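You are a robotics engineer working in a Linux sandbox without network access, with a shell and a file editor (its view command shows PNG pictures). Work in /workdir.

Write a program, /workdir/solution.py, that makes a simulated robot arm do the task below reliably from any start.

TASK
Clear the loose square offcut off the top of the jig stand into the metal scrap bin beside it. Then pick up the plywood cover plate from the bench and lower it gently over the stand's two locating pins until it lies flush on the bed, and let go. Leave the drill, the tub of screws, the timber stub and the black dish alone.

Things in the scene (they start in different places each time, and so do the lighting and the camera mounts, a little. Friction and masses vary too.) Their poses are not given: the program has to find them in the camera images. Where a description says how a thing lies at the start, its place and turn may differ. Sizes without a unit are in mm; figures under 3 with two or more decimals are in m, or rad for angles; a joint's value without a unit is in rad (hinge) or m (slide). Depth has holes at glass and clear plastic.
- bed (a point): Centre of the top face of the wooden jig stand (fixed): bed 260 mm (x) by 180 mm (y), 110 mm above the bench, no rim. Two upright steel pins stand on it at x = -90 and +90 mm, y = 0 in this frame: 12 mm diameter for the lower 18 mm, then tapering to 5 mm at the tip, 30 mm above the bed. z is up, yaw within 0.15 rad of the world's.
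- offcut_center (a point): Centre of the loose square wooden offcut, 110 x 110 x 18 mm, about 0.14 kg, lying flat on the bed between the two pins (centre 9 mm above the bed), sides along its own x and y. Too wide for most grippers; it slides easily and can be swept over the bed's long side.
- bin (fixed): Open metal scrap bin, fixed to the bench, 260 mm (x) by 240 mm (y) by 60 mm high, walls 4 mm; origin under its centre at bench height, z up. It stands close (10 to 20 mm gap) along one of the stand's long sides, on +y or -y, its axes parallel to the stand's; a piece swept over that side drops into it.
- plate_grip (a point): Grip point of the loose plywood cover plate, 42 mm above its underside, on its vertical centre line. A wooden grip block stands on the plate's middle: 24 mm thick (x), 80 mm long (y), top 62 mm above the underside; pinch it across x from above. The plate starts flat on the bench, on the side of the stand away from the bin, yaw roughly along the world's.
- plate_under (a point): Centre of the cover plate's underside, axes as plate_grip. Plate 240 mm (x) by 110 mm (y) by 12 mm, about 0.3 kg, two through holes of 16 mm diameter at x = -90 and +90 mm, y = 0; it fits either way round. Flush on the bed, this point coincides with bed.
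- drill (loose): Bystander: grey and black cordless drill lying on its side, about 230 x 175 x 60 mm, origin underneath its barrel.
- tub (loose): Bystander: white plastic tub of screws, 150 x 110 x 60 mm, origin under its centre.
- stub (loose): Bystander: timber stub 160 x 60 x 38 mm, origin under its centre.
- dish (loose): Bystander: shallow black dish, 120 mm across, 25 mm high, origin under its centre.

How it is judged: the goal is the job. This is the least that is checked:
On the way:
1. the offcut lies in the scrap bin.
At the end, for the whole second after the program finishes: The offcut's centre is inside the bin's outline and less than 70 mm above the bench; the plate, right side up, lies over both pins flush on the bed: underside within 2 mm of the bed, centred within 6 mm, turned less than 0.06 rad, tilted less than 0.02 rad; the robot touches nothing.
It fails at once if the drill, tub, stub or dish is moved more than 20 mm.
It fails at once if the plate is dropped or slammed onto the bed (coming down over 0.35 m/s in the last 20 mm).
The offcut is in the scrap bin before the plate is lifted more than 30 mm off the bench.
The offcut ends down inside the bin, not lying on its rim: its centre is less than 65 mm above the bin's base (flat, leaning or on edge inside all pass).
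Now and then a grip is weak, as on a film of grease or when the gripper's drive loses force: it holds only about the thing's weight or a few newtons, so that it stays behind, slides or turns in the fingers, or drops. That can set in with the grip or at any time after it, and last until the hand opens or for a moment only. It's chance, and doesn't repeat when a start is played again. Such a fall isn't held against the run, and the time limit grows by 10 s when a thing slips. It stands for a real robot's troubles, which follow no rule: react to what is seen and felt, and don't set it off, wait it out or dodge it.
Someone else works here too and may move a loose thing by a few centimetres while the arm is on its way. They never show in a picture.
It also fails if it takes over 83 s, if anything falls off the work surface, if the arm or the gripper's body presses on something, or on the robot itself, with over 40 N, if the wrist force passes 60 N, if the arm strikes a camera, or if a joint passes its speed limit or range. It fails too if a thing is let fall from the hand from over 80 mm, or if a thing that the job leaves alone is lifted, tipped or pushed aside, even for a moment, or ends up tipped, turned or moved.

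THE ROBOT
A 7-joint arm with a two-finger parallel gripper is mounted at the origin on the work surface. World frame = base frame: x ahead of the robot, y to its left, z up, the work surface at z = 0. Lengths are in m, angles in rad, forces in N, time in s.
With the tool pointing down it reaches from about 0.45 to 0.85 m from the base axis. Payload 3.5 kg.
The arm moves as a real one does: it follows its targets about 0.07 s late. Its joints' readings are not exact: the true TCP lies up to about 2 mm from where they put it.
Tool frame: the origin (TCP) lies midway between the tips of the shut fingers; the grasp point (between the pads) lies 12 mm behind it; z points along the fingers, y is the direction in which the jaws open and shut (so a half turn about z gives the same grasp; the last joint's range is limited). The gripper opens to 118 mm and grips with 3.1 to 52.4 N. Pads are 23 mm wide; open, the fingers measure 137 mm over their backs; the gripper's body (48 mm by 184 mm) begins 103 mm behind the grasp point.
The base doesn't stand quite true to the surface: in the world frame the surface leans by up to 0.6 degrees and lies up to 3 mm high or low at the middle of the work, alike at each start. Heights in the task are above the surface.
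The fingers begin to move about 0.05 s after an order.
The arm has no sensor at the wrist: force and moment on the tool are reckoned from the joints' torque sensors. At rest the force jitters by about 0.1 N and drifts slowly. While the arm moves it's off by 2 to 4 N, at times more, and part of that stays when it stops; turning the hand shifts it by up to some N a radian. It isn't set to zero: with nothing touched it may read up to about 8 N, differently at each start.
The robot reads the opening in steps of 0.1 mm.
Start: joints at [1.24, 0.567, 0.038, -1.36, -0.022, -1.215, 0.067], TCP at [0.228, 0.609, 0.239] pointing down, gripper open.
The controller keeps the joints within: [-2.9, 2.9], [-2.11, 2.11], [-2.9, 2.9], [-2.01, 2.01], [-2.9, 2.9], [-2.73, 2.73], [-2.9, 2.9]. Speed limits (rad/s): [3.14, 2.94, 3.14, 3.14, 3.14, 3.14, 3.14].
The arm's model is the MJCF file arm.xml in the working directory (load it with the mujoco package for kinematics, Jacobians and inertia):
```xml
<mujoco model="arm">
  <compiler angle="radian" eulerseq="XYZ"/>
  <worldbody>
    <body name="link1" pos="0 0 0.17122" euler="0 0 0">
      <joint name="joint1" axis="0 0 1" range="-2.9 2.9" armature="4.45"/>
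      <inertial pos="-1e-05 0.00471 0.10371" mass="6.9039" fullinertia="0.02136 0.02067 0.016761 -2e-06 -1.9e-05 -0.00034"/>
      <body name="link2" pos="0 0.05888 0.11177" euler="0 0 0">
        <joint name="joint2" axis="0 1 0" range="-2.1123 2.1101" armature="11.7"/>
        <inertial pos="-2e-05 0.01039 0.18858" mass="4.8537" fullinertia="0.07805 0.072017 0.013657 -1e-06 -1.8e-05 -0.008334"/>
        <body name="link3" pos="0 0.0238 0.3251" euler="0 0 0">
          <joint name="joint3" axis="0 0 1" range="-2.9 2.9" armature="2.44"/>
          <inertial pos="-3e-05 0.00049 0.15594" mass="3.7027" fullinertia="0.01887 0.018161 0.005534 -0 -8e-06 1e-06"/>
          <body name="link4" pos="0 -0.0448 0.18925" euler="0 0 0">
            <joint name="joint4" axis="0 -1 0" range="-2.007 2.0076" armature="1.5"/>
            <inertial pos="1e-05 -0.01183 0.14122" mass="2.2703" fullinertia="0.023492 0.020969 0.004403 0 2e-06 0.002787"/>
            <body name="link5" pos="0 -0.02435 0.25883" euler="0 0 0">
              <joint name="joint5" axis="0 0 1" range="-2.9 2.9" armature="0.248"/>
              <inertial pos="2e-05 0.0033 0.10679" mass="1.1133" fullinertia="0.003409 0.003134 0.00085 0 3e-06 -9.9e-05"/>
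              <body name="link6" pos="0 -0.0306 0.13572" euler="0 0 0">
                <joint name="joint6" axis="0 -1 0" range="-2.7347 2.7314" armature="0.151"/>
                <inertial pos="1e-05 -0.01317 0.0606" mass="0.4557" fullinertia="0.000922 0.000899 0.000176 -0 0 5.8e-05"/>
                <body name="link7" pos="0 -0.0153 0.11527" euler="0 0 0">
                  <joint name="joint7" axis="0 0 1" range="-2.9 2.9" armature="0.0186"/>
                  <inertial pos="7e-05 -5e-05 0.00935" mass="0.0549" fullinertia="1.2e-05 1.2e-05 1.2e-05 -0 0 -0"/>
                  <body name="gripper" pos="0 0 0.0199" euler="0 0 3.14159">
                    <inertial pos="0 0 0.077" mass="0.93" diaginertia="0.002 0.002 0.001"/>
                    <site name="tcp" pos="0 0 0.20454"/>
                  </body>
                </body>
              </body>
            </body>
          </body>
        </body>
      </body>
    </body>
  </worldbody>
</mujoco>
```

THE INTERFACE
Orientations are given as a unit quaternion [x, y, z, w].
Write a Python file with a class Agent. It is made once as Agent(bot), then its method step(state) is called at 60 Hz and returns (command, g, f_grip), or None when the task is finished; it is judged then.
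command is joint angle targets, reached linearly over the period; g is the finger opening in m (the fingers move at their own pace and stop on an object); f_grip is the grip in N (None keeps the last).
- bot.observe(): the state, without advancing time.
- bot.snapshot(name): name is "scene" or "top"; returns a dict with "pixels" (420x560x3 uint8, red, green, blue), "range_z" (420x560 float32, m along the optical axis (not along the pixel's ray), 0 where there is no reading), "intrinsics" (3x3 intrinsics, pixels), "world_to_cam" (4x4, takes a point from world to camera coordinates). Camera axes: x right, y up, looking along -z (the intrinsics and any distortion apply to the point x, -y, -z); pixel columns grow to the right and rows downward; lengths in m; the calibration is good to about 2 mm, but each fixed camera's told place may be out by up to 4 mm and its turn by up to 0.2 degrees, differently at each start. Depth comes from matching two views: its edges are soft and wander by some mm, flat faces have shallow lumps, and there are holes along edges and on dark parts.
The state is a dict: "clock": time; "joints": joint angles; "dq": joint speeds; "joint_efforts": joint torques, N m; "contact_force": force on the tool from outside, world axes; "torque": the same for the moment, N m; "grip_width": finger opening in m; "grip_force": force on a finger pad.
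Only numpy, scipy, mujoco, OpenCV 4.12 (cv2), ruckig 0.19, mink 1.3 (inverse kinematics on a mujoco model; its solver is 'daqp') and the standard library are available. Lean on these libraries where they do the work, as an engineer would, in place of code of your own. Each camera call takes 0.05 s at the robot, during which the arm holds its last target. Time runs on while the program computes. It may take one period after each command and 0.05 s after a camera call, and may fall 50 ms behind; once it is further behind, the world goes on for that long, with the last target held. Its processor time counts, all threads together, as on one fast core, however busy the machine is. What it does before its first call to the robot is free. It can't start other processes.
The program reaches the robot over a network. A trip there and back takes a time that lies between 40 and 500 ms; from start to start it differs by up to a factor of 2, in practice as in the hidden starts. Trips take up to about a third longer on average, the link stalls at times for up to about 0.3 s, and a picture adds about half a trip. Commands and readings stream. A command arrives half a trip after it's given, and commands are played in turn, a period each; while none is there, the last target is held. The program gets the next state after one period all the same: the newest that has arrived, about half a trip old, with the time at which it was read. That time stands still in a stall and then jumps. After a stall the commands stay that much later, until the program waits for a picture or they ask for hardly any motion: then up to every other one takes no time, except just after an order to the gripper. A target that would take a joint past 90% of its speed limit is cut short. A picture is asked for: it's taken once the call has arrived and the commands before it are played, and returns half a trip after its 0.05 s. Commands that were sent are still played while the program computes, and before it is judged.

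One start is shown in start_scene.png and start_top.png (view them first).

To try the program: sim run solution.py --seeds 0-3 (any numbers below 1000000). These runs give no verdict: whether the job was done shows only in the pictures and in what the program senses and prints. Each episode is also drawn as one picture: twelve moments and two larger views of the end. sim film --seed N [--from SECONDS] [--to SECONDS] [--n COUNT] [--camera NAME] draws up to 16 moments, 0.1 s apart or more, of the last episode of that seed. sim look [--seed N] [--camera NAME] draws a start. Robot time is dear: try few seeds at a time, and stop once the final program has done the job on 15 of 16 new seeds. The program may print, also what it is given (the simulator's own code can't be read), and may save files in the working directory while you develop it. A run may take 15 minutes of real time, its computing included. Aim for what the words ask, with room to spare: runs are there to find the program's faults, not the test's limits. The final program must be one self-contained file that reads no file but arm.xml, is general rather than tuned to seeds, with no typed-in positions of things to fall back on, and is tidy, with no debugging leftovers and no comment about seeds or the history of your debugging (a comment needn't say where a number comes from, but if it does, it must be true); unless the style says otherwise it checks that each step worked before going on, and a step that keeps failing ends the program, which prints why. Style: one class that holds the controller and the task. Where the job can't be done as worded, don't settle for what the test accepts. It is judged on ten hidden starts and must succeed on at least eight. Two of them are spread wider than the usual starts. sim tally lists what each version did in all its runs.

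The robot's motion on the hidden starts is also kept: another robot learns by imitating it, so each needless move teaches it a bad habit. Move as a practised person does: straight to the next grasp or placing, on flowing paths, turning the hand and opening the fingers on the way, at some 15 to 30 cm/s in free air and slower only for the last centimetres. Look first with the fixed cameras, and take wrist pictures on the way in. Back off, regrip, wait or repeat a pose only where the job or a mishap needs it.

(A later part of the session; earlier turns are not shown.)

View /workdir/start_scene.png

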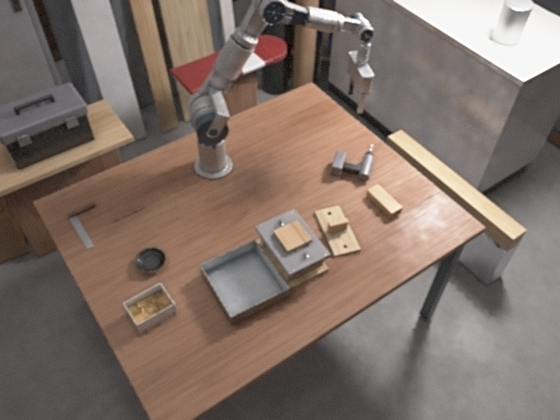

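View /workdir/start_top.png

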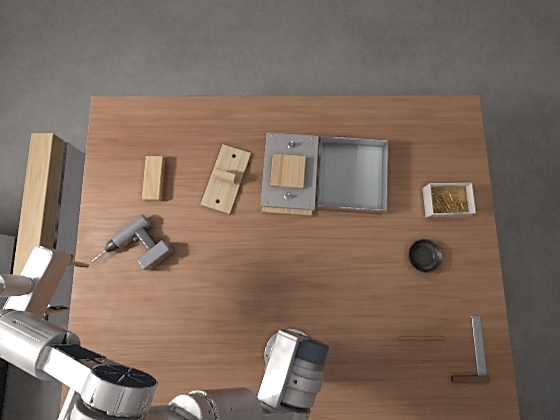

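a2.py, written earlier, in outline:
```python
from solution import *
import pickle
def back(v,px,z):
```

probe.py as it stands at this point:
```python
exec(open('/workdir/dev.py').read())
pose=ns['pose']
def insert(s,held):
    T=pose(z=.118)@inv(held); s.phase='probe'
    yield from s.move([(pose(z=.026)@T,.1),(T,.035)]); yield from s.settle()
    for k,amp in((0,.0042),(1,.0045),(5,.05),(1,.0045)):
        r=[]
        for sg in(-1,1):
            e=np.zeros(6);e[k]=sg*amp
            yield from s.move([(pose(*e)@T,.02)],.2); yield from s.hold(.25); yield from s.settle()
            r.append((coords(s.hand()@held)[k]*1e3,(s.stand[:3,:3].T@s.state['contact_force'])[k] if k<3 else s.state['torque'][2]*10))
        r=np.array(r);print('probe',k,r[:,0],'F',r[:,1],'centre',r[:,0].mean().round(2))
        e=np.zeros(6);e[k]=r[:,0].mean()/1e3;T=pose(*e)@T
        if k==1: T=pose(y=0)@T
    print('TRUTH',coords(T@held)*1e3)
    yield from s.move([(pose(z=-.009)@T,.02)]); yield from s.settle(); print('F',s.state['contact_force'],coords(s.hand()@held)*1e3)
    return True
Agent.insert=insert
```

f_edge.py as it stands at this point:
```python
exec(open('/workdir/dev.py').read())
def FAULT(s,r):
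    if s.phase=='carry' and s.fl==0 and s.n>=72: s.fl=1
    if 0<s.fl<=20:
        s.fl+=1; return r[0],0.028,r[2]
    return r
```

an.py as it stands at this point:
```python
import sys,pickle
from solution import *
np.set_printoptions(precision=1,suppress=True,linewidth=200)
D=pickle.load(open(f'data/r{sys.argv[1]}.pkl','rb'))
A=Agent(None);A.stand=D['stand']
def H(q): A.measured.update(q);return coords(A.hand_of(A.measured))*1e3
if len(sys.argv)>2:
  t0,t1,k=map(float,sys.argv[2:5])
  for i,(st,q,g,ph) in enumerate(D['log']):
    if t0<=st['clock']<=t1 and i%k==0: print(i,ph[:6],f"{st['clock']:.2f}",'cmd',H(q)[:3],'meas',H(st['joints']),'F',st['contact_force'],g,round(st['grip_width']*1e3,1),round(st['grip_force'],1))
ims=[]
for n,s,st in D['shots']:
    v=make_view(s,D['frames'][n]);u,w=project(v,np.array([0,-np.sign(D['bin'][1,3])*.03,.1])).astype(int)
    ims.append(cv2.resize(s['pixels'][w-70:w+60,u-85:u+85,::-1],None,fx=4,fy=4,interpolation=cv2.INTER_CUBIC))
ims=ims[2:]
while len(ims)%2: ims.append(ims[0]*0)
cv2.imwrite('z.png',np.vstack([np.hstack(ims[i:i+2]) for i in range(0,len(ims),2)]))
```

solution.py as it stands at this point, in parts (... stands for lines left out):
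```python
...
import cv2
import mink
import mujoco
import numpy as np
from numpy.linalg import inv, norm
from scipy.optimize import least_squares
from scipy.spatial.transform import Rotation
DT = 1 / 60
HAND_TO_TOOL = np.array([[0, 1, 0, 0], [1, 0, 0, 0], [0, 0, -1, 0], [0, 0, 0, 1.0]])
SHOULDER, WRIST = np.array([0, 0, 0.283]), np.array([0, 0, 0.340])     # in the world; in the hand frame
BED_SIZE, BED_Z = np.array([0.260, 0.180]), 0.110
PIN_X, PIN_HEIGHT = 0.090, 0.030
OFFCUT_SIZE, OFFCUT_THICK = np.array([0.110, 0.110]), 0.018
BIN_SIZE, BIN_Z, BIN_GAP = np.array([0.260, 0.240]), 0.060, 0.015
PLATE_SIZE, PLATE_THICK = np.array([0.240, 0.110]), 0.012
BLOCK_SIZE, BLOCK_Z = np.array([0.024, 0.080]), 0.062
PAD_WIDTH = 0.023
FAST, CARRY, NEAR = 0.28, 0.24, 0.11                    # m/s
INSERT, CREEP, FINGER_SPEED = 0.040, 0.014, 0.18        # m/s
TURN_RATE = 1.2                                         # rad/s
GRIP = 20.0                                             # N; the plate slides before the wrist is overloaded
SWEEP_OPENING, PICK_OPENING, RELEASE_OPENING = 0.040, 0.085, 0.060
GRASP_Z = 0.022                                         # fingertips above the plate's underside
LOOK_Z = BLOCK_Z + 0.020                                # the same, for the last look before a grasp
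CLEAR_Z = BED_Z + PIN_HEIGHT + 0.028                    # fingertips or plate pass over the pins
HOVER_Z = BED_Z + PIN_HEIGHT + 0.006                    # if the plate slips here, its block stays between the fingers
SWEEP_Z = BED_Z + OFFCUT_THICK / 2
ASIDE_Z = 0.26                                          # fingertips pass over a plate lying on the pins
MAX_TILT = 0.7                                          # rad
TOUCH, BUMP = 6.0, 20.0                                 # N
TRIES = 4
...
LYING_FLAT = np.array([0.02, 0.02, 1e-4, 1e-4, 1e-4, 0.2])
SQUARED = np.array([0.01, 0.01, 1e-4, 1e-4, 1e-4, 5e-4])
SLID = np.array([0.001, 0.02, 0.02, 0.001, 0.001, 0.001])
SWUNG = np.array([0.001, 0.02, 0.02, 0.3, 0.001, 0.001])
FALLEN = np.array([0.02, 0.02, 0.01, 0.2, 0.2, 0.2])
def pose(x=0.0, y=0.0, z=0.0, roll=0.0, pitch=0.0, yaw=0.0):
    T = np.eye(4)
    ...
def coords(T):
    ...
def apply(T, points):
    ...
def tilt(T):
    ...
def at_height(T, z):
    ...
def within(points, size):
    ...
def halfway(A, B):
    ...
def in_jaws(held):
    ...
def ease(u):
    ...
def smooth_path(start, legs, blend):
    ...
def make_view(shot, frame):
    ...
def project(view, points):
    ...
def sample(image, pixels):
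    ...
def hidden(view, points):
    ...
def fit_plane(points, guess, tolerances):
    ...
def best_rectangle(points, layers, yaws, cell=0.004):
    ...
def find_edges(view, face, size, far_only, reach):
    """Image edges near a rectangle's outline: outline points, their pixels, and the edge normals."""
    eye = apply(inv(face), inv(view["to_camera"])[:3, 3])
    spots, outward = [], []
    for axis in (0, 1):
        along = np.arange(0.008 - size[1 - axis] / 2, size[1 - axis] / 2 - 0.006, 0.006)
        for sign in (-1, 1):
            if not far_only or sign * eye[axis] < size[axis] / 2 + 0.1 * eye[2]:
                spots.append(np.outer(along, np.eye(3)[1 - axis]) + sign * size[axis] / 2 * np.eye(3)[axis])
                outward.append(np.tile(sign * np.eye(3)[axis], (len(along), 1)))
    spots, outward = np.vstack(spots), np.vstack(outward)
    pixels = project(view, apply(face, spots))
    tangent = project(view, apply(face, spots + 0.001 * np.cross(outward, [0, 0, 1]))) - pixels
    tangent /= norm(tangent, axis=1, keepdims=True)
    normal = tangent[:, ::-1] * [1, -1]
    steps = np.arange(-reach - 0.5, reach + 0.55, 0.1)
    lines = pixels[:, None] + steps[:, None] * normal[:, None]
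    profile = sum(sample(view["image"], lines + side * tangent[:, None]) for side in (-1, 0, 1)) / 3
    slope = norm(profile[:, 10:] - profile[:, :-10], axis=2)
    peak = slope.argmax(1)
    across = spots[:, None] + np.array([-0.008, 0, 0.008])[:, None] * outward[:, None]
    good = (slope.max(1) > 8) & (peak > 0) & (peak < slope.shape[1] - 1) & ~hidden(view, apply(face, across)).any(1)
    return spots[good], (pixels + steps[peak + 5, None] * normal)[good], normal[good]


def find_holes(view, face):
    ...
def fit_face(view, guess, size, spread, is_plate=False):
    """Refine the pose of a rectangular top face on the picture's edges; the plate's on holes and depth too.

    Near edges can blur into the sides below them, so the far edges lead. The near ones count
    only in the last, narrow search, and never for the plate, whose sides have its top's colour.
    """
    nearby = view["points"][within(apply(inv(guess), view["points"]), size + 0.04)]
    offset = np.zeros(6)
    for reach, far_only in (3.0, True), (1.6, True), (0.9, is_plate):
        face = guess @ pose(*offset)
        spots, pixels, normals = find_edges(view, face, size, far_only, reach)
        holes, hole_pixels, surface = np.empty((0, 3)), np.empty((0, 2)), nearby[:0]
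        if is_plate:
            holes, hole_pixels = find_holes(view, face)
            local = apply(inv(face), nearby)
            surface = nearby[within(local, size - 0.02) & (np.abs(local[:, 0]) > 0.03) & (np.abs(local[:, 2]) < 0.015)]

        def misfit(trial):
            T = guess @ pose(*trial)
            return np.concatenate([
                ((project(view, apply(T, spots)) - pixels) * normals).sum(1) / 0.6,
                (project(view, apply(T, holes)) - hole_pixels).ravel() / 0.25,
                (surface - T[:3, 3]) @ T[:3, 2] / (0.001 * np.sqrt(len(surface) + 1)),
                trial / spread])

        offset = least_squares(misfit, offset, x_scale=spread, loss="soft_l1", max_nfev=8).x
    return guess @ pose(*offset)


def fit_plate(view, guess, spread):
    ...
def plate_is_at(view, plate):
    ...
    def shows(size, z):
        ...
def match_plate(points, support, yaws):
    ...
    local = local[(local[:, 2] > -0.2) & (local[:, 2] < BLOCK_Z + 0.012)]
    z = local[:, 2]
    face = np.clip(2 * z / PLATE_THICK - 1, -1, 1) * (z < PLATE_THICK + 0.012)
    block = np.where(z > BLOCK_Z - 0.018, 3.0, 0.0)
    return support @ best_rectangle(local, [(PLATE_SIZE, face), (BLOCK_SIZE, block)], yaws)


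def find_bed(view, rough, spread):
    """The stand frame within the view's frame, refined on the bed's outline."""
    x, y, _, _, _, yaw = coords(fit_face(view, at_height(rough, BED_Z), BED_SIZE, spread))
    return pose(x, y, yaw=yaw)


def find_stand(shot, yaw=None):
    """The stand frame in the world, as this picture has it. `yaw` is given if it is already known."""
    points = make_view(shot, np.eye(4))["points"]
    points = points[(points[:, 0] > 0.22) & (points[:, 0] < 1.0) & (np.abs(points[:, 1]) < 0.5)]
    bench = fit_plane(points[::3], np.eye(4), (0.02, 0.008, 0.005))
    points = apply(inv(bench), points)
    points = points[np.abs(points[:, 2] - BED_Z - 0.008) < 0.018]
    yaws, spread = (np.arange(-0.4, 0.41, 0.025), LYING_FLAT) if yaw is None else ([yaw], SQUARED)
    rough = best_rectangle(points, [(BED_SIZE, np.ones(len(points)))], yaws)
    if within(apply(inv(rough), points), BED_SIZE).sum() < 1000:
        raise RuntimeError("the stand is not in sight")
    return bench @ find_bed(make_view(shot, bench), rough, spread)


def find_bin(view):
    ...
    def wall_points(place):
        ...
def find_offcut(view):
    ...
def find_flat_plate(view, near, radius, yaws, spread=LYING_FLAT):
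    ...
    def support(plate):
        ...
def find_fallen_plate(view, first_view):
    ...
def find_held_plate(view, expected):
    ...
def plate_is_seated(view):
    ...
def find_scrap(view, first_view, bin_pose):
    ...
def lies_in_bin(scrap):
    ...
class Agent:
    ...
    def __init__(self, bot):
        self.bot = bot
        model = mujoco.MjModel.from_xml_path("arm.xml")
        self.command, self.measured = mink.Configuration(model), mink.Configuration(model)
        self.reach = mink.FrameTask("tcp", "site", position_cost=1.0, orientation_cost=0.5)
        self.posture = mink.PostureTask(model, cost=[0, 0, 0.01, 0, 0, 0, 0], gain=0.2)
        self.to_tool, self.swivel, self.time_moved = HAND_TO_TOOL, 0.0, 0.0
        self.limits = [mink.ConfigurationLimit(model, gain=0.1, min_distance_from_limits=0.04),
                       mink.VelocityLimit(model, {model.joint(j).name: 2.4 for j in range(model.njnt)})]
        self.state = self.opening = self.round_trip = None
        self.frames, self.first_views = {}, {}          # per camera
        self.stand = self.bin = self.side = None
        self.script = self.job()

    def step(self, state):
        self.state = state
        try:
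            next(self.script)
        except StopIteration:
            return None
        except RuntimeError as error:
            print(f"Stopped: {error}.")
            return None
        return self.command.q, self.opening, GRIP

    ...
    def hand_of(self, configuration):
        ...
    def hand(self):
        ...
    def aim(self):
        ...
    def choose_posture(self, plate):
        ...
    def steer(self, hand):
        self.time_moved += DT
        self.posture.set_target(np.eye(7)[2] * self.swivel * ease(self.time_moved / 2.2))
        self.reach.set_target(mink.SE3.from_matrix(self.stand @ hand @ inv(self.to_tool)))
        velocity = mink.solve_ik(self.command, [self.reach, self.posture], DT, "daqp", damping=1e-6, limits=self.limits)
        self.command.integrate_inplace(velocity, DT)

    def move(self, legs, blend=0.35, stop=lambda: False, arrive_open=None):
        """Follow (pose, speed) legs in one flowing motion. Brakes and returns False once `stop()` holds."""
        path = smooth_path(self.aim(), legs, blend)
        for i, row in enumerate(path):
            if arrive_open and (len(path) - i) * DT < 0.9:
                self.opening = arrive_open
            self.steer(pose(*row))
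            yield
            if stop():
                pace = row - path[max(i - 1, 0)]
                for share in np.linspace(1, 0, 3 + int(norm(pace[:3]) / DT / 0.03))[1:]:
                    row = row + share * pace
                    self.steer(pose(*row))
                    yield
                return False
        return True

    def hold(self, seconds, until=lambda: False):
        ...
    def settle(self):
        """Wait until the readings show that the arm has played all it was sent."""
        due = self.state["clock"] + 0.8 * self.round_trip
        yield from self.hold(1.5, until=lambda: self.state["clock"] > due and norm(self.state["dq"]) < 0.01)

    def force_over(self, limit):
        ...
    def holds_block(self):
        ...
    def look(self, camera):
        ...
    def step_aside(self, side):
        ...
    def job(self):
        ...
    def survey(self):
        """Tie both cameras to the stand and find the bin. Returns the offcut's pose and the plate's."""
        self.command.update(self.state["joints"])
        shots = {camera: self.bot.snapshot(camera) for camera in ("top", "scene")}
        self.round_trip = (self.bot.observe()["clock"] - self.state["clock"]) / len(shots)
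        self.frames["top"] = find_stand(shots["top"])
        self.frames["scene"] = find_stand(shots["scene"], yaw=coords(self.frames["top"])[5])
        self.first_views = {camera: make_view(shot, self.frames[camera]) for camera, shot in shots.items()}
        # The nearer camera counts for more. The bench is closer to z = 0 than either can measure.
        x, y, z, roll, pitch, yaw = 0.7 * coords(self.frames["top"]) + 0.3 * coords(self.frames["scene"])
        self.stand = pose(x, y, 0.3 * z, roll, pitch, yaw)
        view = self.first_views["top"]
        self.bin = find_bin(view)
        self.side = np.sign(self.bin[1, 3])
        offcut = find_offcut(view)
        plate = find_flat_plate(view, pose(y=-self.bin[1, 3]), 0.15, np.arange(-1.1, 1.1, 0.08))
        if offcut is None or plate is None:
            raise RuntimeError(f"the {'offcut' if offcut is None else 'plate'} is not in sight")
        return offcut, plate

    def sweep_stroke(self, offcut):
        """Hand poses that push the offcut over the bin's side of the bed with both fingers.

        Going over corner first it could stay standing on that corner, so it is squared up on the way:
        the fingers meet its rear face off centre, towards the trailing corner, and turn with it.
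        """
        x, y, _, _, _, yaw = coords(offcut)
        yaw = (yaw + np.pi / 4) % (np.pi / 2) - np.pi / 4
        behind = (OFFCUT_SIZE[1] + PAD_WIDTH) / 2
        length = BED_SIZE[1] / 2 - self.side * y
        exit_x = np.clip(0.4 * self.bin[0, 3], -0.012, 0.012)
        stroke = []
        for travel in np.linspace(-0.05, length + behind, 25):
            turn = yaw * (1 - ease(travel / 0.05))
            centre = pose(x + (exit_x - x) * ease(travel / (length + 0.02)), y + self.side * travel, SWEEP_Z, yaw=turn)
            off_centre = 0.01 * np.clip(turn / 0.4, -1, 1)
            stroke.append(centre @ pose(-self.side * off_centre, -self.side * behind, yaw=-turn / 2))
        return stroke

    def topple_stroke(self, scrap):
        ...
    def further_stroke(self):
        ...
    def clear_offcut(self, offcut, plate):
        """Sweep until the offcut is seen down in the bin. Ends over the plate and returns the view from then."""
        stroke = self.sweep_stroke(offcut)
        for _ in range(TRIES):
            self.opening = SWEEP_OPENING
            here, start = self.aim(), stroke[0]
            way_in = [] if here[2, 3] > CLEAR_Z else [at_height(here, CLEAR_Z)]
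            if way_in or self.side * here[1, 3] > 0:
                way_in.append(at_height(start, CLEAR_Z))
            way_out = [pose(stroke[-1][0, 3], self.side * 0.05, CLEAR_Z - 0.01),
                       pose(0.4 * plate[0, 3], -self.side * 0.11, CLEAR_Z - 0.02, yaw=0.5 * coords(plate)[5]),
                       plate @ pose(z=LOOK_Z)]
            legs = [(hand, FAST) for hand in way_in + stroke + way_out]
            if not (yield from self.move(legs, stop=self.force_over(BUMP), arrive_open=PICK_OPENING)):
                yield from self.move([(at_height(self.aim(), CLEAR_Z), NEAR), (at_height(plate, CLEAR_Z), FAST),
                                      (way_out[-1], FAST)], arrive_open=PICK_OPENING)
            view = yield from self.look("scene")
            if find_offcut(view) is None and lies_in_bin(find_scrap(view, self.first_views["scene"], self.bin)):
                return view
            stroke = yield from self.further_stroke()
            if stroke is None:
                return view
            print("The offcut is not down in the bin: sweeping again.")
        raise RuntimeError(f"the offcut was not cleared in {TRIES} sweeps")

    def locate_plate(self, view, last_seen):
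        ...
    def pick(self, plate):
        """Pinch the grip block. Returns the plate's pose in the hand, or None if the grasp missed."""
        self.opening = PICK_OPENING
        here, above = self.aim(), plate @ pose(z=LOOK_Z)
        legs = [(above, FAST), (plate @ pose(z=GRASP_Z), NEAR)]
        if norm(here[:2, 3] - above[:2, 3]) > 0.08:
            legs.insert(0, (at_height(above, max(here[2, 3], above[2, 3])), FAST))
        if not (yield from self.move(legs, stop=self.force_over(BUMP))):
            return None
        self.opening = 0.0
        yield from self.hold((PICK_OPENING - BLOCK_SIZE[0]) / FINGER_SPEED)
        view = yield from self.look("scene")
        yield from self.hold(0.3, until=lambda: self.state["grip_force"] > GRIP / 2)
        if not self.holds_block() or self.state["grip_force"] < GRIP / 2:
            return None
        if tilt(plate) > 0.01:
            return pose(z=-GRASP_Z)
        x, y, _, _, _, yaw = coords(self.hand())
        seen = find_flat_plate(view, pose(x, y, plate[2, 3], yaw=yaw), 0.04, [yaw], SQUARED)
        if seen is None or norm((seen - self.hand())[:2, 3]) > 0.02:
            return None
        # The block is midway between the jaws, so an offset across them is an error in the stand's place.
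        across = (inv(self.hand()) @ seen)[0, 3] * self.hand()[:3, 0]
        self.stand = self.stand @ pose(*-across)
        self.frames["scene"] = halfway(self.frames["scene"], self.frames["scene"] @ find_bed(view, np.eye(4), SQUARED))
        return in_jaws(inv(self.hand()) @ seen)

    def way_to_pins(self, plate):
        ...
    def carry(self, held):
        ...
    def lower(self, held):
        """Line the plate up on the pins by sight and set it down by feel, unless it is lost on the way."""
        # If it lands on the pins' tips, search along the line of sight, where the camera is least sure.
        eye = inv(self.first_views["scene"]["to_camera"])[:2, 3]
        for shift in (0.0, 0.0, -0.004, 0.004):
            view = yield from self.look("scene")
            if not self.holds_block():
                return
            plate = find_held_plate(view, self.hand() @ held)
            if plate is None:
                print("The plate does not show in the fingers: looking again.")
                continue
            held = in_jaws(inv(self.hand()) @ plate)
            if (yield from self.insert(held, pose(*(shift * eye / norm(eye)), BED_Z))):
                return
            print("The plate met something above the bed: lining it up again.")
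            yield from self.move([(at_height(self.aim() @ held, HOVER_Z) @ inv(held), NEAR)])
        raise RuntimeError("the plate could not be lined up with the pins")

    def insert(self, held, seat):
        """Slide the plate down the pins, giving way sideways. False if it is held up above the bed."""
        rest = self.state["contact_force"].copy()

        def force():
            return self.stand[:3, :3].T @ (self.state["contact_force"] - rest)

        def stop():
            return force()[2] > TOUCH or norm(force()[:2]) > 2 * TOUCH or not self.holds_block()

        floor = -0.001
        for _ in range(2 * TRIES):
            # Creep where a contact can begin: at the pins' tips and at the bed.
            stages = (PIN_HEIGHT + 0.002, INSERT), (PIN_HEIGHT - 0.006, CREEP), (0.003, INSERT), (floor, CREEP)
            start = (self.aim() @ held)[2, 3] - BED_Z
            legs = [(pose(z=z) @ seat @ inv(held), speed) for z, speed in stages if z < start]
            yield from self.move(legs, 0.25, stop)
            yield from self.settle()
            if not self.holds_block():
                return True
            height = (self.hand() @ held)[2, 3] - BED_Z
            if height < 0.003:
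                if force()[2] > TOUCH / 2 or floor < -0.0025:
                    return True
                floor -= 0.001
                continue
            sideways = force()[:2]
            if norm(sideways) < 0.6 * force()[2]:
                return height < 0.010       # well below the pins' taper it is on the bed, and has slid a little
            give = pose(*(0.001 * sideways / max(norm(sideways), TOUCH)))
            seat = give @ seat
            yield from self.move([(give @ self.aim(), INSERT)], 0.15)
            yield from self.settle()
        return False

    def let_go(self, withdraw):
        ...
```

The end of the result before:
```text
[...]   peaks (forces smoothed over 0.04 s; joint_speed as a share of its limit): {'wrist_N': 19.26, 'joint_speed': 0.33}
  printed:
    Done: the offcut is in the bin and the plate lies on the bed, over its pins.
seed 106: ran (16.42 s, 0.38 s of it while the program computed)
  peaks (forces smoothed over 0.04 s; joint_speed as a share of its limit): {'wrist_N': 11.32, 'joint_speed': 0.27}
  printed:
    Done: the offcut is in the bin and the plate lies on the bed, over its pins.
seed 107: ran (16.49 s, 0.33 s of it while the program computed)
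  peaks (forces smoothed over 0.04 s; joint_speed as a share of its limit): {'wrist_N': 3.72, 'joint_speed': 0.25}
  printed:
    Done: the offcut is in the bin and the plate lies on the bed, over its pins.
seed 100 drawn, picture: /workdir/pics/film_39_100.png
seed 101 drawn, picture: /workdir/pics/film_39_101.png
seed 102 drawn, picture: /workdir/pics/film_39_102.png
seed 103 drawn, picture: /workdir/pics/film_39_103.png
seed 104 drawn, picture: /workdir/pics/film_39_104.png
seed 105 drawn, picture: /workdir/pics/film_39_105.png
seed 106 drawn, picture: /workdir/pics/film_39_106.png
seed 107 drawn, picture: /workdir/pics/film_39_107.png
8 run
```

```bash
cd /workdir; sim run dev.py --seeds 102 | tee o.txt; t=$(grep -o 'saved [0-9]*' o.txt | cut -d' ' -f2); python - <<E
import pickle,numpy as np
D=pickle.load(open('data/r$t.pkl','rb'));F=np.array([l[0]['contact_force'] for l in D['log']]);n=np.linalg.norm(F-F[0],axis=1)
for ph in dict.fromkeys(l[3] for l in D['log']):
    k=[i for i,l in enumerate(D['log']) if l[3]==ph];i=k[n[k].argmax()];print(ph,n[i].round(1),D['log'][i][0]['clock'])
E
python an.py $t 10.5 14 8
```

```text
seed 102: ran (15.63 s, 0.38 s of it while the program computed)
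  peaks (forces smoothed over 0.04 s; joint_speed as a share of its limit): {'wrist_N': 27.63, 'joint_speed': 0.44}
  printed:
        find_offcut [   9.3   19.7  128.    -0.     0.  -126.1]
        find_flat_plate [   9.6  224.    -0.    -0.     0.  -109.3]
        find_offcut None
        find_scrap (577, array([14. , 19. , 24.4]))
    [0.00-5.91] clear_offcut  hand [   9.6  223.9   83.1 -108.7] aimz 82.0 F [ 2.9 -3.8  2.1] w 85.1 0.0
        find_flat_plate [   7.1  226.    -0.     0.     0.  -107.5]
        find_flat_plate [  10.4  225.3   -0.     0.     0.  -109.6]
    [5.91-7.76] pick [ -0.    2.1 -21.3   2.    0.    0. ] hand [  10.1  223.3   21.3 -109.6] aimz 22.0 F [ 2.8 -1.7  2.3] w 23.9 20.0
    [7.76-10.03] carry True hand [ -0.2   1.  184.9  -1.7] aimz 167.3 F [ 1.5 -1.4 -3.7] w 23.9 20.0
        find_held_plate [  0.5  -0.5 146.5   0.1  -0.5   1.1]
    [10.57-12.72] insert True hand [ -0.5  -1.  131.    1.2] aimz 130.3 F [-5.2  3.5 26.6] w 23.9 20.0
    [12.72-13.62] let_go None hand [ -3.2  -6.4 148.1 -13.6] aimz 200.3 F [ 0.9 -1.1 -2.3] w 60.0 0.0
        plate_is_seated True
    Done: the offcut is in the bin and the plate lies on the bed, over its pins.
    saved 44439 t 13.7
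seed 102 drawn, picture: /workdir/pics/film_40_102.png
1 run
clear_offcut 5.1 4.45
pick 3.3 6.525
carry 7.1 8.5667
insert 29.0 12.7083
let_go 29.0 12.775
480 insert 10.70 cmd [ -0.2  -1.7 165.7] meas [  0.1  -2.  167.7  -1.7  -0.6   0.2] F [ 1.6 -1.8 -3.4] 0.0 23.9 20.0
488 insert 10.80 cmd [ -0.5  -1.2 162.4] meas [  0.1  -2.2 167.7  -1.6  -0.7  -0.2] F [ 1.8 -1.7 -3.6] 0.0 23.9 20.0
496 insert 10.97 cmd [ -0.5  -1.2 160.5] meas [  0.1  -2.2 167.6  -1.6  -0.7  -0.3] F [ 2.  -1.7 -3.5] 0.0 23.9 20.0
504 insert 11.09 cmd [ -0.5  -1.2 158.7] meas [  0.   -2.  165.9  -2.   -1.   -0.5] F [ 2.5 -1.1 -2.3] 0.0 23.9 20.0
512 insert 11.22 cmd [ -0.5  -1.2 156.8] meas [ -0.7  -1.2 162.   -2.2   0.7  -0.2] F [ 3.  -2.1 -2. ] 0.0 23.9 20.0
520 insert 11.34 cmd [ -0.5  -1.2 154. ] meas [ -0.7  -0.8 160.3  -2.2   1.    0.7] F [ 3.4 -2.2 -1.9] 0.0 23.9 20.0
528 insert 11.50 cmd [ -0.5  -1.2 148.9] meas [ -0.5  -1.  158.6  -1.6   0.3   0.4] F [ 3.6 -2.4 -2.5] 0.0 23.9 20.0
536 insert 11.62 cmd [ -0.5  -1.2 143.6] meas [ -0.5  -1.  156.8  -1.6   0.4   0.3] F [ 2.9 -1.1 -3.6] 0.0 23.9 20.0
544 insert 11.73 cmd [ -0.5  -1.2 138.3] meas [ -0.5  -1.  155.   -1.5   0.1   0.5] F [ 3.1 -1.6 -1.8] 0.0 23.9 20.0
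552 insert 11.73 cmd [ -0.5  -1.2 134. ] meas [ -0.5  -1.  155.   -1.5   0.1   0.5] F [ 3.1 -1.6 -1.8] 0.0 23.9 20.0
560 insert 12.00 cmd [ -0.5  -1.2 131.9] meas [ -0.7  -1.1 145.3  -2.3   1.1  -0.3] F [ 2.3 -2.3 -4.4] 0.0 23.9 20.0
568 insert 12.17 cmd [ -0.5  -1.2 130.5] meas [ -0.4  -0.9 144.2  -1.5   0.1   1.3] F [ 1.9 -3.4 -3.5] 0.0 23.9 20.0
576 insert 12.30 cmd [ -0.5  -1.2 130.3] meas [ -0.5  -0.8 139.1  -0.9  -0.4   0.5] F [ 2.7 -2.6 -3.9] 0.0 23.9 20.0
584 insert 12.43 cmd [ -0.5  -1.2 130.3] meas [ -0.7  -1.1 133.9  -2.2   0.9   0. ] F [ 1.2 -2.6 -4.9] 0.0 23.9 20.0
592 insert 12.56 cmd [ -0.5  -1.2 130.3] meas [ -0.6  -1.1 131.8  -2.2   0.8   0.2] F [ 0.9 -2.  -4.3] 0.0 23.9 20.0
600 insert 12.68 cmd [ -0.5  -1.2 130.3] meas [ -0.6  -1.  131.   -1.8   0.5   0.8] F [-4.   4.  24.3] 0.0 23.9 20.0
608 let_go 12.81 cmd [ -0.5  -1.2 130.3] meas [ -0.5  -1.  131.   -1.7   0.5   1.6] F [-4.7  2.7 25.9] 0.06 23.9 20.0
616 let_go 12.97 cmd [ -0.5  -1.2 130.3] meas [ -0.5  -1.  131.   -1.8   0.4   1.6] F [-4.8  3.  26.2] 0.06 23.9 20.0
624 let_go 13.10 cmd [ -0.5  -1.2 134.6] meas [ -0.5  -1.  131.   -1.8   0.4   1.6] F [-4.9  3.  26.2] 0.06 23.9 20.0
632 let_go 13.22 cmd [ -0.5  -1.2 156.1] meas [ -0.2  -0.9 130.4  -1.3  -0.6   0.9] F [ 0.3 -1.5 -0. ] 0.06 41.7 0.0
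640 let_go 13.37 cmd [ -0.5  -1.1 184.2] meas [ -0.3  -1.  130.2  -1.7  -0.2   0.6] F [ 0.1 -1.4  0.4] 0.06 58.9 0.0
648 let_go 13.49 cmd [ -0.5  -1.1 199. ] meas [ -0.9  -1.8 130.9  -3.3   1.2  -5.3] F [ 0.4 -0.1 -0.2] 0.06 59.9 0.0
656 let_go 13.62 cmd [ -0.5  -1.1 200.3] meas [ -3.2  -6.4 148.1 -10.3   5.9 -13.6] F [ 0.9 -1.1 -2.3] 0.06 60.0 0.0
```

```bash
cd /workdir; python - <<'E'
import re
s=open('solution.py').read()
def R(a,b):
    global s
    assert s.count(a)==1,(s.count(a),a); s=s.replace(a,b)
s=re.sub(r"GRIP = 20.0 .*","GRIP, SEATING_GRIP = 20.0, 10.0                         # N; eased so that the plate can give in the pads",s)
R("return self.command.q, self.opening, GRIP","return self.command.q, self.opening, self.grip")
R("        self.script = self.job()","        self.grip = GRIP\n        self.script = self.job()")
R("        self.opening = 0.0\n","        self.opening, self.grip = 0.0, GRIP\n")
R("        floor = -0.001\n","        self.grip = SEATING_GRIP\n        floor = -0.0007\n")
R("floor -= 0.001","floor -= 0.0007")
R("""        self.round_trip = (self""","""        self.picture_time = (self""")
s=s.replace("self.round_trip","self.picture_time")
open('solution.py','w').write(s)
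E
sim run solution.py --seeds 102; sim run solution.py --seeds 200-207
```

```text
seed 102: ran (15.58 s, 0.33 s of it while the program computed)
  peaks (forces smoothed over 0.04 s; joint_speed as a share of its limit): {'wrist_N': 17.89, 'joint_speed': 0.44}
  printed:
    Done: the offcut is in the bin and the plate lies on the bed, over its pins.
seed 102 drawn, picture: /workdir/pics/film_41_102.png
1 run
seed 200: ran (16.6 s, 0.52 s of it while the program computed)
  peaks (forces smoothed over 0.04 s; joint_speed as a share of its limit): {'wrist_N': 13.51, 'joint_speed': 0.34}
  printed:
    Done: the offcut is in the bin and the plate lies on the bed, over its pins.
seed 201: ran (15.93 s, 0.43 s of it while the program computed)
  peaks (forces smoothed over 0.04 s; joint_speed as a share of its limit): {'wrist_N': 20.22, 'joint_speed': 0.27}
  printed:
    Done: the offcut is in the bin and the plate lies on the bed, over its pins.
seed 202: ran (15.69 s, 0.44 s of it while the program computed)
  peaks (forces smoothed over 0.04 s; joint_speed as a share of its limit): {'wrist_N': 8.55, 'joint_speed': 0.27}
  printed:
    Done: the offcut is in the bin and the plate lies on the bed, over its pins.
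seed 203: ran (16.8 s, 0.51 s of it while the program computed)
  peaks (forces smoothed over 0.04 s; joint_speed as a share of its limit): {'wrist_N': 13.8, 'joint_speed': 0.22}
  printed:
    Done: the offcut is in the bin and the plate lies on the bed, over its pins.
seed 204: ran (20.57 s, 0.38 s of it while the program computed)
  peaks (forces smoothed over 0.04 s; joint_speed as a share of its limit): {'wrist_N': 44.13, 'joint_speed': 0.31}
  printed:
    The plate met something above the bed: lining it up again.
    The plate met something above the bed: lining it up again.
    The plate met something above the bed: lining it up again.
    The plate met something above the bed: lining it up again.
    Stopped: the plate could not be lined up with the pins.
seed 205: ran (17.27 s, 0.27 s of it while the program computed)
  peaks (forces smoothed over 0.04 s; joint_speed as a share of its limit): {'wrist_N': 6.04, 'joint_speed': 0.29}
  printed:
    Done: the offcut is in the bin and the plate lies on the bed, over its pins.
seed 206: ran (16.56 s, 0.33 s of it while the program computed)
  peaks (forces smoothed over 0.04 s; joint_speed as a share of its limit): {'wrist_N': 4.26, 'joint_speed': 0.21}
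  printed:
    Done: the offcut is in the bin and the plate lies on the bed, over its pins.
seed 207: ran (15.55 s, 0.36 s of it while the program computed)
  peaks (forces smoothed over 0.04 s; joint_speed as a share of its limit): {'wrist_N': 10.48, 'joint_speed': 0.35}
  printed:
    Done: the offcut is in the bin and the plate lies on the bed, over its pins.
seed 200 drawn, picture: /workdir/pics/film_49_200.png
seed 201 drawn, picture: /workdir/pics/film_49_201.png
seed 202 drawn, picture: /workdir/pics/film_49_202.png
seed 203 drawn, picture: /workdir/pics/film_49_203.png
seed 204 drawn, picture: /workdir/pics/film_49_204.png
seed 205 drawn, picture: /workdir/pics/film_49_205.png
seed 206 drawn, picture: /workdir/pics/film_49_206.png
seed 207 drawn, picture: /workdir/pics/film_49_207.png
8 run
```

```bash
cd /workdir; cp pics/film_49_204.png fail204.png; sim film --seed 204 --from 7.5 --to 13.5 --n 16 --camera scene; sim run dev.py --seeds 204
```

View /workdir/fail204.png

```text
picture: /workdir/pics/part_1_204.png
seed 204: stopped at 16.37 s: the force at the wrist passed 60 N (16.37 s, 0.45 s of it while the program computed)
  peaks (forces smoothed over 0.04 s; joint_speed as a share of its limit): {'wrist_N': 61.55, 'joint_speed': 0.36}
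  printed:
        find_offcut [  0.5   5.6 128.   -0.   -0.  -13. ]
        find_flat_plate [  27.2 -222.3   -0.     0.    -0.  -316. ]
        find_offcut None
        find_scrap (383, array([14.5, 22.2, 31.3]))
    [0.00-6.30] clear_offcut  hand [  27.7 -222.9   83.8 -316.5] aimz 82.0 F [-0.1  0.8 -1. ] w 85.1 0.0
        find_flat_plate [  26.6 -218.1    0.    -0.     0.  -321. ]
        find_flat_plate [  29.8 -219.4   -0.     0.     0.  -317.4]
    [6.30-8.05] pick [  0.    4.2 -20.9   0.2   0.    0. ] hand [  28.5 -223.5   20.9 -317.4] aimz 22.0 F [ 0.5 -2.9 -0.4] w 23.9 20.0
    [8.05-10.31] carry True hand [  1.   -2.5 177.8   1.1] aimz 166.9 F [ 0.3  1.1 -3.2] w 23.9 20.0
        find_held_plate [  0.6   4.2 146.2   0.2  -0.4   0.9]
    [10.74-11.82] insert False hand [ -0.3  -8.6 158.    0.4] aimz 155.8 F [-4.3 -4.5 16.9] w 23.9 10.0
    The plate met something above the bed: lining it up again.
        find_held_plate [ -0.7   3.3 144.5  -2.5   1.1   1. ]
    [12.72-14.03] insert False hand [  0.3 -12.1 152.2  -0.3] aimz 148.3 F [-7.2 -6.6 43.4] w 23.9 24.4
    The plate met something above the bed: lining it up again.
        find_held_plate [ -0.6   1.3 150.9 258.9   1.8  -0.2]
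seed 204 drawn, picture: /workdir/pics/film_50_204.png
1 run
```

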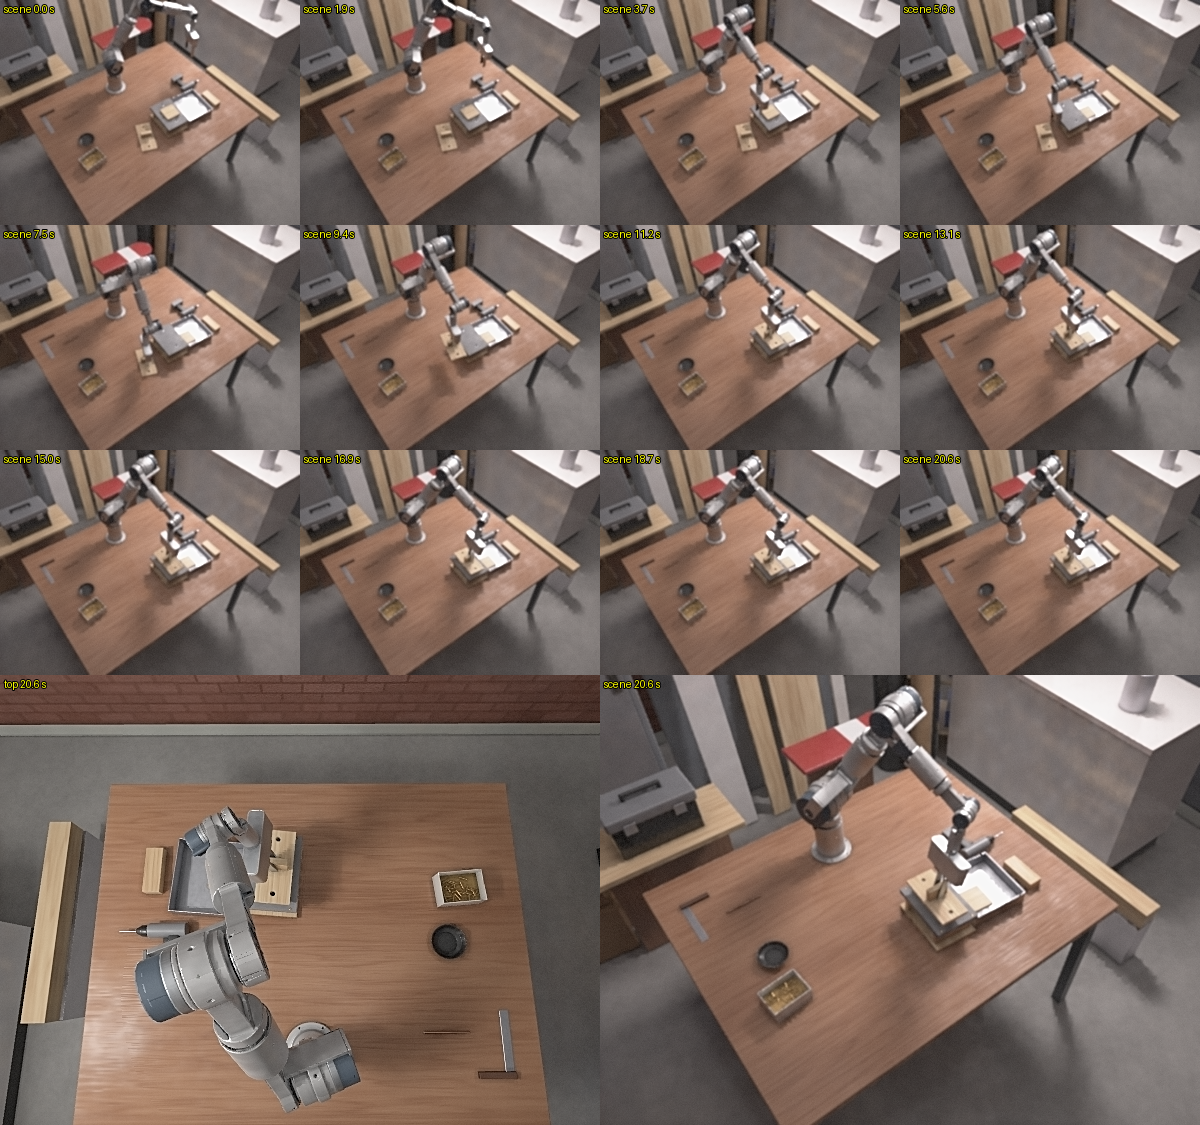

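```bash
cd /workdir; cat > f_stop.py <<'E'
exec(open('/workdir/dev.py').read())
def ins(s,held,seat):
    raise RuntimeError('x'); yield
Agent.insert=ins
E
sim run f_stop.py --seeds 204 | tee o.txt | tail -8; t=$(grep -o 'saved [0-9]*' o.txt | cut -d' ' -f2); cat > a8.py <<'E'
from a2 import *
import sys
D=pickle.load(open(f'data/r{sys.argv[1]}.pkl','rb'));S=D['shots'];F={'top':find_stand(S[0][1])};F['scene']=find_stand(S[1][1],coords(F['top'])[5])
print(coords(F['top'])*1e3,coords(F['scene'])*1e3)
V=[make_view(s,F[n]) for n,s,_ in S];ims=[]
for i,v in enumerate(V):
    z=BED_Z if i<4 else .158
    print(i,edges(v,pose(z=z),BED_SIZE if i<4 else PLATE_SIZE))
    g=np.arange(-.15,.15,.0005);X,Y=np.meshgrid(g,g[70:-70]);im=cv2.remap(v['image'],project(v,np.dstack([X,Y,X*0+z])).astype('f4'),None,cv2.INTER_CUBIC).clip(0,255).astype('u1')[...,::-1].copy()
    cv2.rectangle(im,(40,50),(560,410),(0,255,0),1) if i<4 else cv2.rectangle(im,(60,120),(540,340),(0,255,0),1)
    for x in(120,480): cv2.drawMarker(im,(x,230),(0,0,255),0,8)
    ims.append(im)
ims.append(im*0)
cv2.imwrite('z.png',np.vstack([np.hstack(ims[:3]),np.hstack(ims[3:6])]))
E
python a8.py $t
```

View /workdir/z.png

```text
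        find_flat_plate [  30.  -219.7   -0.     0.     0.  -317.7]
    [6.15-7.79] pick [  0.    4.  -20.9   0.    0.    0. ] hand [  28.8 -223.5   20.9 -317.7] aimz 22.0 F [-0.5 -1.8 -0. ] w 23.9 20.0
    [7.79-10.03] carry True hand [  1.   -2.4 178.7   1.2] aimz 166.9 F [-1.5  0.1 -5.5] w 23.9 20.0
        find_held_plate [  0.3   4.2 146.2   0.3  -0.4   1. ]
    Stopped: x.
    saved 57107 t 10.0917
seed 204 drawn, picture: /workdir/pics/film_51_204.png
1 run
[573.4 123.8   2.    4.2  -6.1 -78.7] [572.4 129.1  -1.5   6.9   1.7 -78.7]
0 [-1.7 -0.   0.3  0.3]
1 [-0.   0.4  2.1 -1.6]
2 [-0.5  0.6  2.1  0.9]
3 [2.8 0.4 2.1 1.3]
4 [ 0.5  1.7 -1.3 10. ]
```

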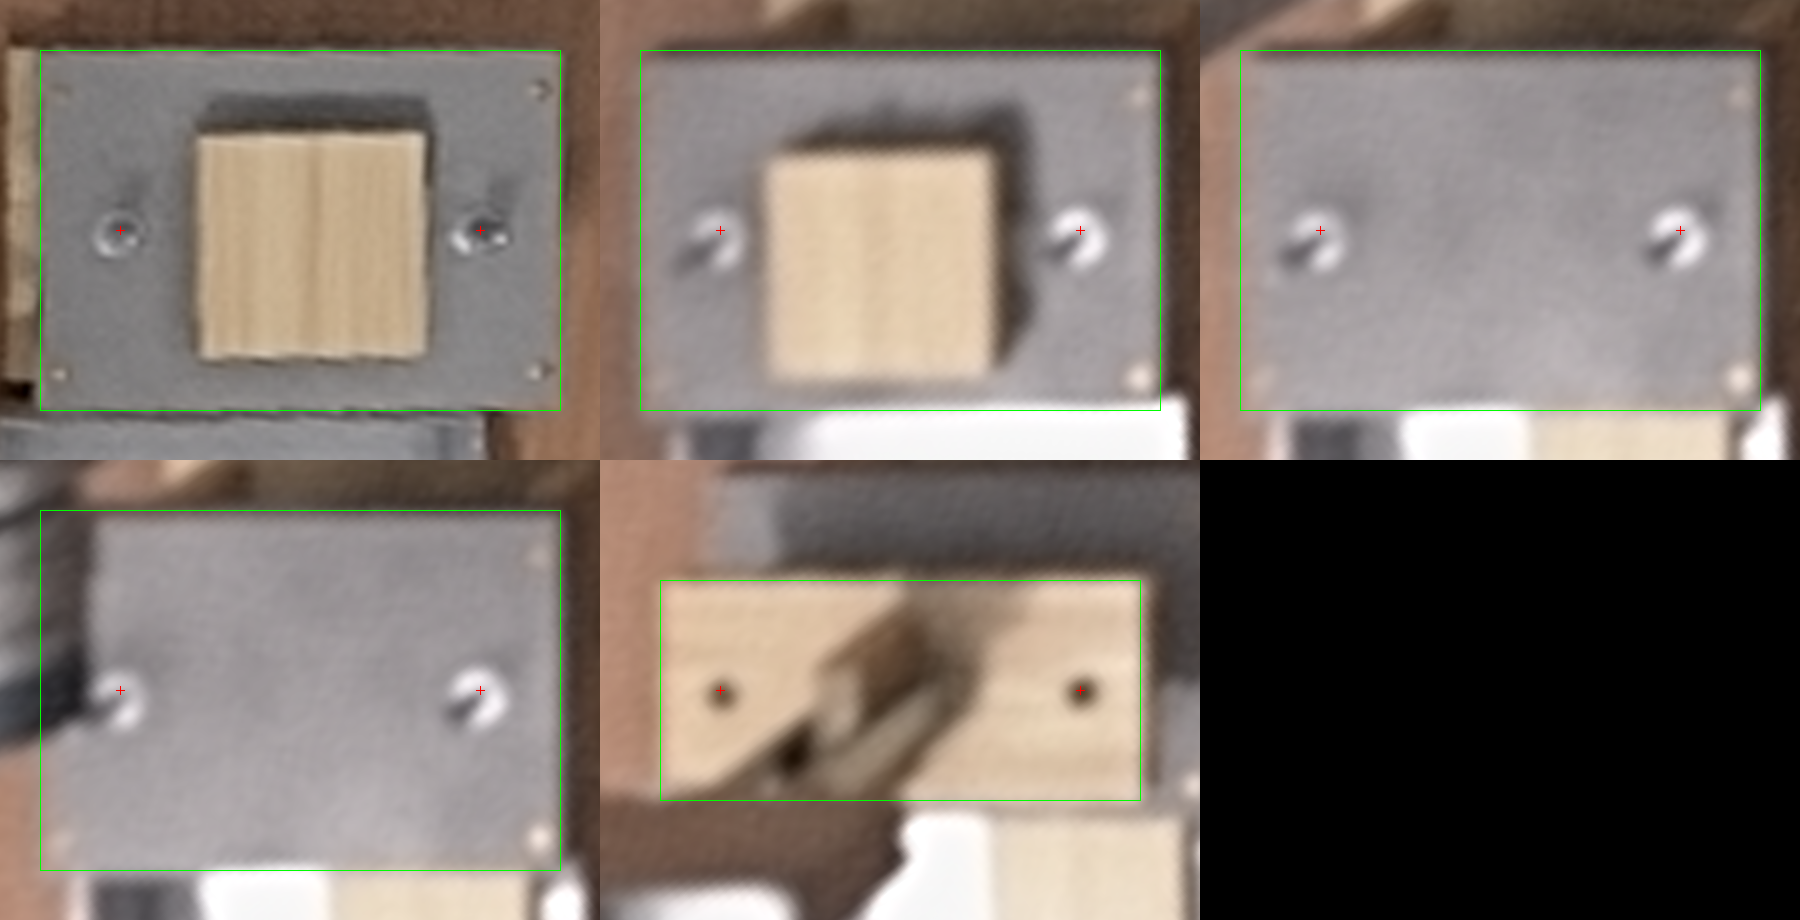

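```bash
cd /workdir; python - <<'E'
s=open('solution.py').read()
def R(a,b):
    global s
    assert s.count(a)==1,(s.count(a),a); s=s.replace(a,b)
R('''    good = (slope.max(1) > 8) & (peak > 0) & (peak < slope.shape[1] - 1) & ~hidden(view, apply(face, across)).any(1)
''','''    glare = sample(view["image"], pixels[:, None] + np.arange(-4, 5)[:, None] * normal[:, None]).min(2).max(1) > 230
    good = (slope.max(1) > 8) & (peak > 0) & (peak < slope.shape[1] - 1)
    good &= ~glare & ~hidden(view, apply(face, across)).any(1)
''')
R(".sum(1) / 0.6,",".sum(1) / (2.0 if len(holes) else 0.6),")
R('''    only in the last, narrow search, and never for the plate, whose sides have its top's colour.
''','''    only in the last, narrow search, and never for the plate, whose sides have its top's colour.
    Holes, where they show, lead over any edge: nothing behind the plate can be taken for them.
''')
a=s.index("        self.first_views = {camera: make_view(shot");b=s.index("    def sweep_stroke")
s=s[:a]+'''        view = self.first_views["top"] = make_view(shots["top"], self.frames["top"])
        self.bin = find_bin(view)
        self.side = np.sign(self.bin[1, 3])
        offcut = find_offcut(view)
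        plate = find_flat_plate(view, pose(y=-self.bin[1, 3]), 0.15, np.arange(-1.1, 1.1, 0.08))
        if offcut is None or plate is None:
            raise RuntimeError(f"the {'offcut' if offcut is None else 'plate'} is not in sight")
        # The scene camera sees the plate's holes better than the bed's outline, so mostly go by those.
        view = self.first_views["scene"] = make_view(shots["scene"], self.frames["scene"])
        mismatch = (fit_plate(view, plate, SQUARED) - plate)[:2, 3]
        if norm(mismatch) < 0.008:
            self.frames["scene"] = self.frames["scene"] @ pose(*0.7 * mismatch)
        # The nearer camera counts for more. The bench is closer to z = 0 than either can measure.
        x, y, z, roll, pitch, yaw = 0.7 * coords(self.frames["top"]) + 0.3 * coords(self.frames["scene"])
        self.stand = pose(x, y, 0.3 * z, roll, pitch, yaw)
        return offcut, plate

'''+s[b:]
R('''        self.frames["scene"] = halfway(self.frames["scene"], self.frames["scene"] @ find_bed(view, np.eye(4), SQUARED))
''','')
a=s.index("def find_bed(");b=s.index("def find_stand(")
s=s[:a]+s[b:]
R('''    return bench @ find_bed(make_view(shot, bench), rough, spread)
''','''    x, y, _, _, _, yaw = coords(fit_face(make_view(shot, bench), at_height(rough, BED_Z), BED_SIZE, spread))
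    return bench @ pose(x, y, yaw=yaw)
''')
R("arrive_open=None):",'finish=None):')
R('''in one flowing motion. Brakes and returns False once `stop()` holds."""''','''in one flowing motion. Brakes and returns False once `stop()` holds.

        `finish` is (seconds before the end, opening, grip): an order to the fingers on the way.
        """''')
R('''            if arrive_open and (len(path) - i) * DT < 0.9:
                self.opening = arrive_open
''','''            if finish and (len(path) - i) * DT < finish[0]:
                _, self.opening, self.grip = finish
''')
s=s.replace("arrive_open=PICK_OPENING","finish=ready")
R("        stroke = self.sweep_stroke(offcut)\n        for","        stroke = self.sweep_stroke(offcut)\n        ready = 0.9, PICK_OPENING, GRIP\n        for")
R("        self.grip = SEATING_GRIP\n","")
R("self.move(legs, 0.25, stop)","self.move(legs, 0.25, stop, finish=(0.55, 0.0, SEATING_GRIP))")
a=s.index("        # If it lands on the pins' tips");b=s.index("    def insert(")
s=s[:a]+'''        search, towards_pins = [(0, 0), (0, 1), (-1, 0), (1, 0), (0, -1)], None
        for step_x, step_y in search:
            view = yield from self.look("scene")
            if not self.holds_block():
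                return
            plate = find_held_plate(view, self.hand() @ held)
            if plate is None:
                view = yield from self.look("scene")
                plate = find_held_plate(view, self.hand() @ held)
            if plate is None:
                raise RuntimeError("the plate does not show in the fingers")
            held, rest = in_jaws(inv(self.hand()) @ plate), self.state["contact_force"].copy()
            if (yield from self.insert(held, pose(0.004 * step_x, 0.004 * step_y * (towards_pins or 0), BED_Z))):
                return
            print("The plate met something above the bed: lining it up again.")
            # Resting on the pins' tips beside its holes, the plate rolls and pushes the hand away from them.
            towards_pins = towards_pins or np.copysign(1, (rest - self.state["contact_force"]) @ self.stand[:3, 1])
            self.grip = GRIP
            yield from self.move([(at_height(self.aim() @ held, HOVER_Z) @ inv(held), NEAR)])
        raise RuntimeError("the plate could not be lined up with the pins")

'''+s[b:]
R("search, towards_pins = [(0, 0), (0, 1), (-1, 0), (1, 0), (0, -1)], None\n        for step_x, step_y in search:","towards_pins = 0\n        for step_x, step_y in (0, 0), (0, 1), (-1, 0), (1, 0), (0, -1):")
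R("(towards_pins or 0)","towards_pins")
open('solution.py','w').write(s)
E
cat > probe.py <<'E'
exec(open('/workdir/dev.py').read())
pose=ns['pose']
def insert(s,held,seat):
    T=pose(z=.118)@inv(held); s.phase='probe'
    yield from s.move([(pose(z=.016)@T,.015),(T,.035)]); yield from s.settle()
    out=[]
    for k,amp in((0,.0052),(1,.0052)):
        r=[]
        for sg in(-1,1):
            e=np.zeros(6);e[k]=sg*amp
            yield from s.move([(pose(*e)@T,.03)],.15); yield from s.hold(.1); yield from s.settle()
            r.append(coords(s.hand()@held)[k]*1e3)
        out.append(np.mean(r));print('probe',k,np.array(r),'centre',round(np.mean(r),1))
        e=np.zeros(6);e[k]=np.mean(r)/1e3;T=pose(*e)@T
    yield from s.move([(pose(z=-.008)@T,.02)]); yield from s.settle()
    return True
Agent.insert=insert
E
for s in 204 6 11 15 1 0; do sim run probe.py --seeds $s | grep -E "seed.*:|probe|held|pick|saved"; done
```

```text
seed 204: ran (19.47 s, 0.37 s of it while the program computed)
    [6.24-7.97] pick [  0.    0.3 -20.9   0.4   0.    0. ] hand [  28.9 -223.5   20.9 -315.7] aimz 22.0 F [-0.1 -2.2  0.2] w 23.9 20.0
        find_held_plate [  0.4   1.7 146.2   0.2  -0.4   0.9]
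    probe 0 [-3.3  0.3] centre -1.5
    probe 1 [-1.4  2.9] centre 0.7
    saved 57057 t 17.7
seed 204 drawn, picture: /workdir/pics/film_52_204.png
seed 6: ran (20.84 s, 0.66 s of it while the program computed)
    [6.59-8.42] pick [ -0.    0.8 -21.2   0.5   0.    0. ] hand [  10.8 -229.4   21.2  235.7] aimz 22.0 F [-1.6 -0.4  3.3] w 23.9 20.0
        find_held_plate [ -0.5  -0.4 146.3  -0.3  -0.4  -1.4]
    probe 0 [-3.  1.] centre -1.0
    probe 1 [-2.5  2.1] centre -0.2
    saved 49707 t 18.925
seed 6 drawn, picture: /workdir/pics/film_53_6.png
seed 11: ran (21.39 s, 0.47 s of it while the program computed)
    [6.88-8.78] pick [ -0.    2.  -21.4   1.3   0.    0. ] hand [  22.  -224.3   21.4    6.1] aimz 22.0 F [-0.4  2.9 -0.8] w 23.9 20.0
        find_held_plate [ -0.6  -0.1 146.2  -0.4   0.1   0.2]
    probe 0 [-2.8  0.2] centre -1.3
    probe 1 [-1.6  2.8] centre 0.6
    saved 45506 t 19.3917
seed 11 drawn, picture: /workdir/pics/film_54_11.png
seed 15: ran (20.82 s, 0.38 s of it while the program computed)
    [7.27-9.02] pick [ -0.    0.5 -21.1  -0.2   0.    0. ] hand [  -2.3 -220.6   21.1  239. ] aimz 22.0 F [-1.4 -4.1  3.8] w 23.9 20.0
        find_held_plate [ -0.4  -0.2 145.4   0.2   1.4   0.3]
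    probe 0 [-3.3  0.9] centre -1.2
    probe 1 [-3.4  1.3] centre -1.0
    saved 48916 t 19.0083
seed 15 drawn, picture: /workdir/pics/film_55_15.png
seed 1: ran (20.25 s, 0.44 s of it while the program computed)
    [6.02-7.88] pick [ -0.    0.5 -21.1   1.    0.    0. ] hand [ -5.2 224.1  21.1  22.5] aimz 22.0 F [ 1.  -3.2  1. ] w 23.9 20.0
        find_held_plate [  0.   -1.2 146.    0.2   0.1  -0.1]
    probe 0 [-2.9  1.3] centre -0.8
    probe 1 [-1.9  2.6] centre 0.3
    saved 55627 t 18.3583
seed 1 drawn, picture: /workdir/pics/film_56_1.png
seed 0: ran (21.09 s, 0.43 s of it while the program computed)
    [6.58-8.43] pick [  0.    0.3 -21.    0.9   0.    0. ] hand [  12.4  227.7   21.1 -348.5] aimz 22.0 F [ 3.4  3.2 -4.4] w 23.9 20.0
        find_held_plate [ -0.4   1.3 146.5   0.8  -0.6   0.7]
    probe 0 [-3.2  1.1] centre -1.1
    probe 1 [-2.3  2.3] centre 0.0
    saved 57431 t 19.1333
seed 0 drawn, picture: /workdir/pics/film_57_0.png
```

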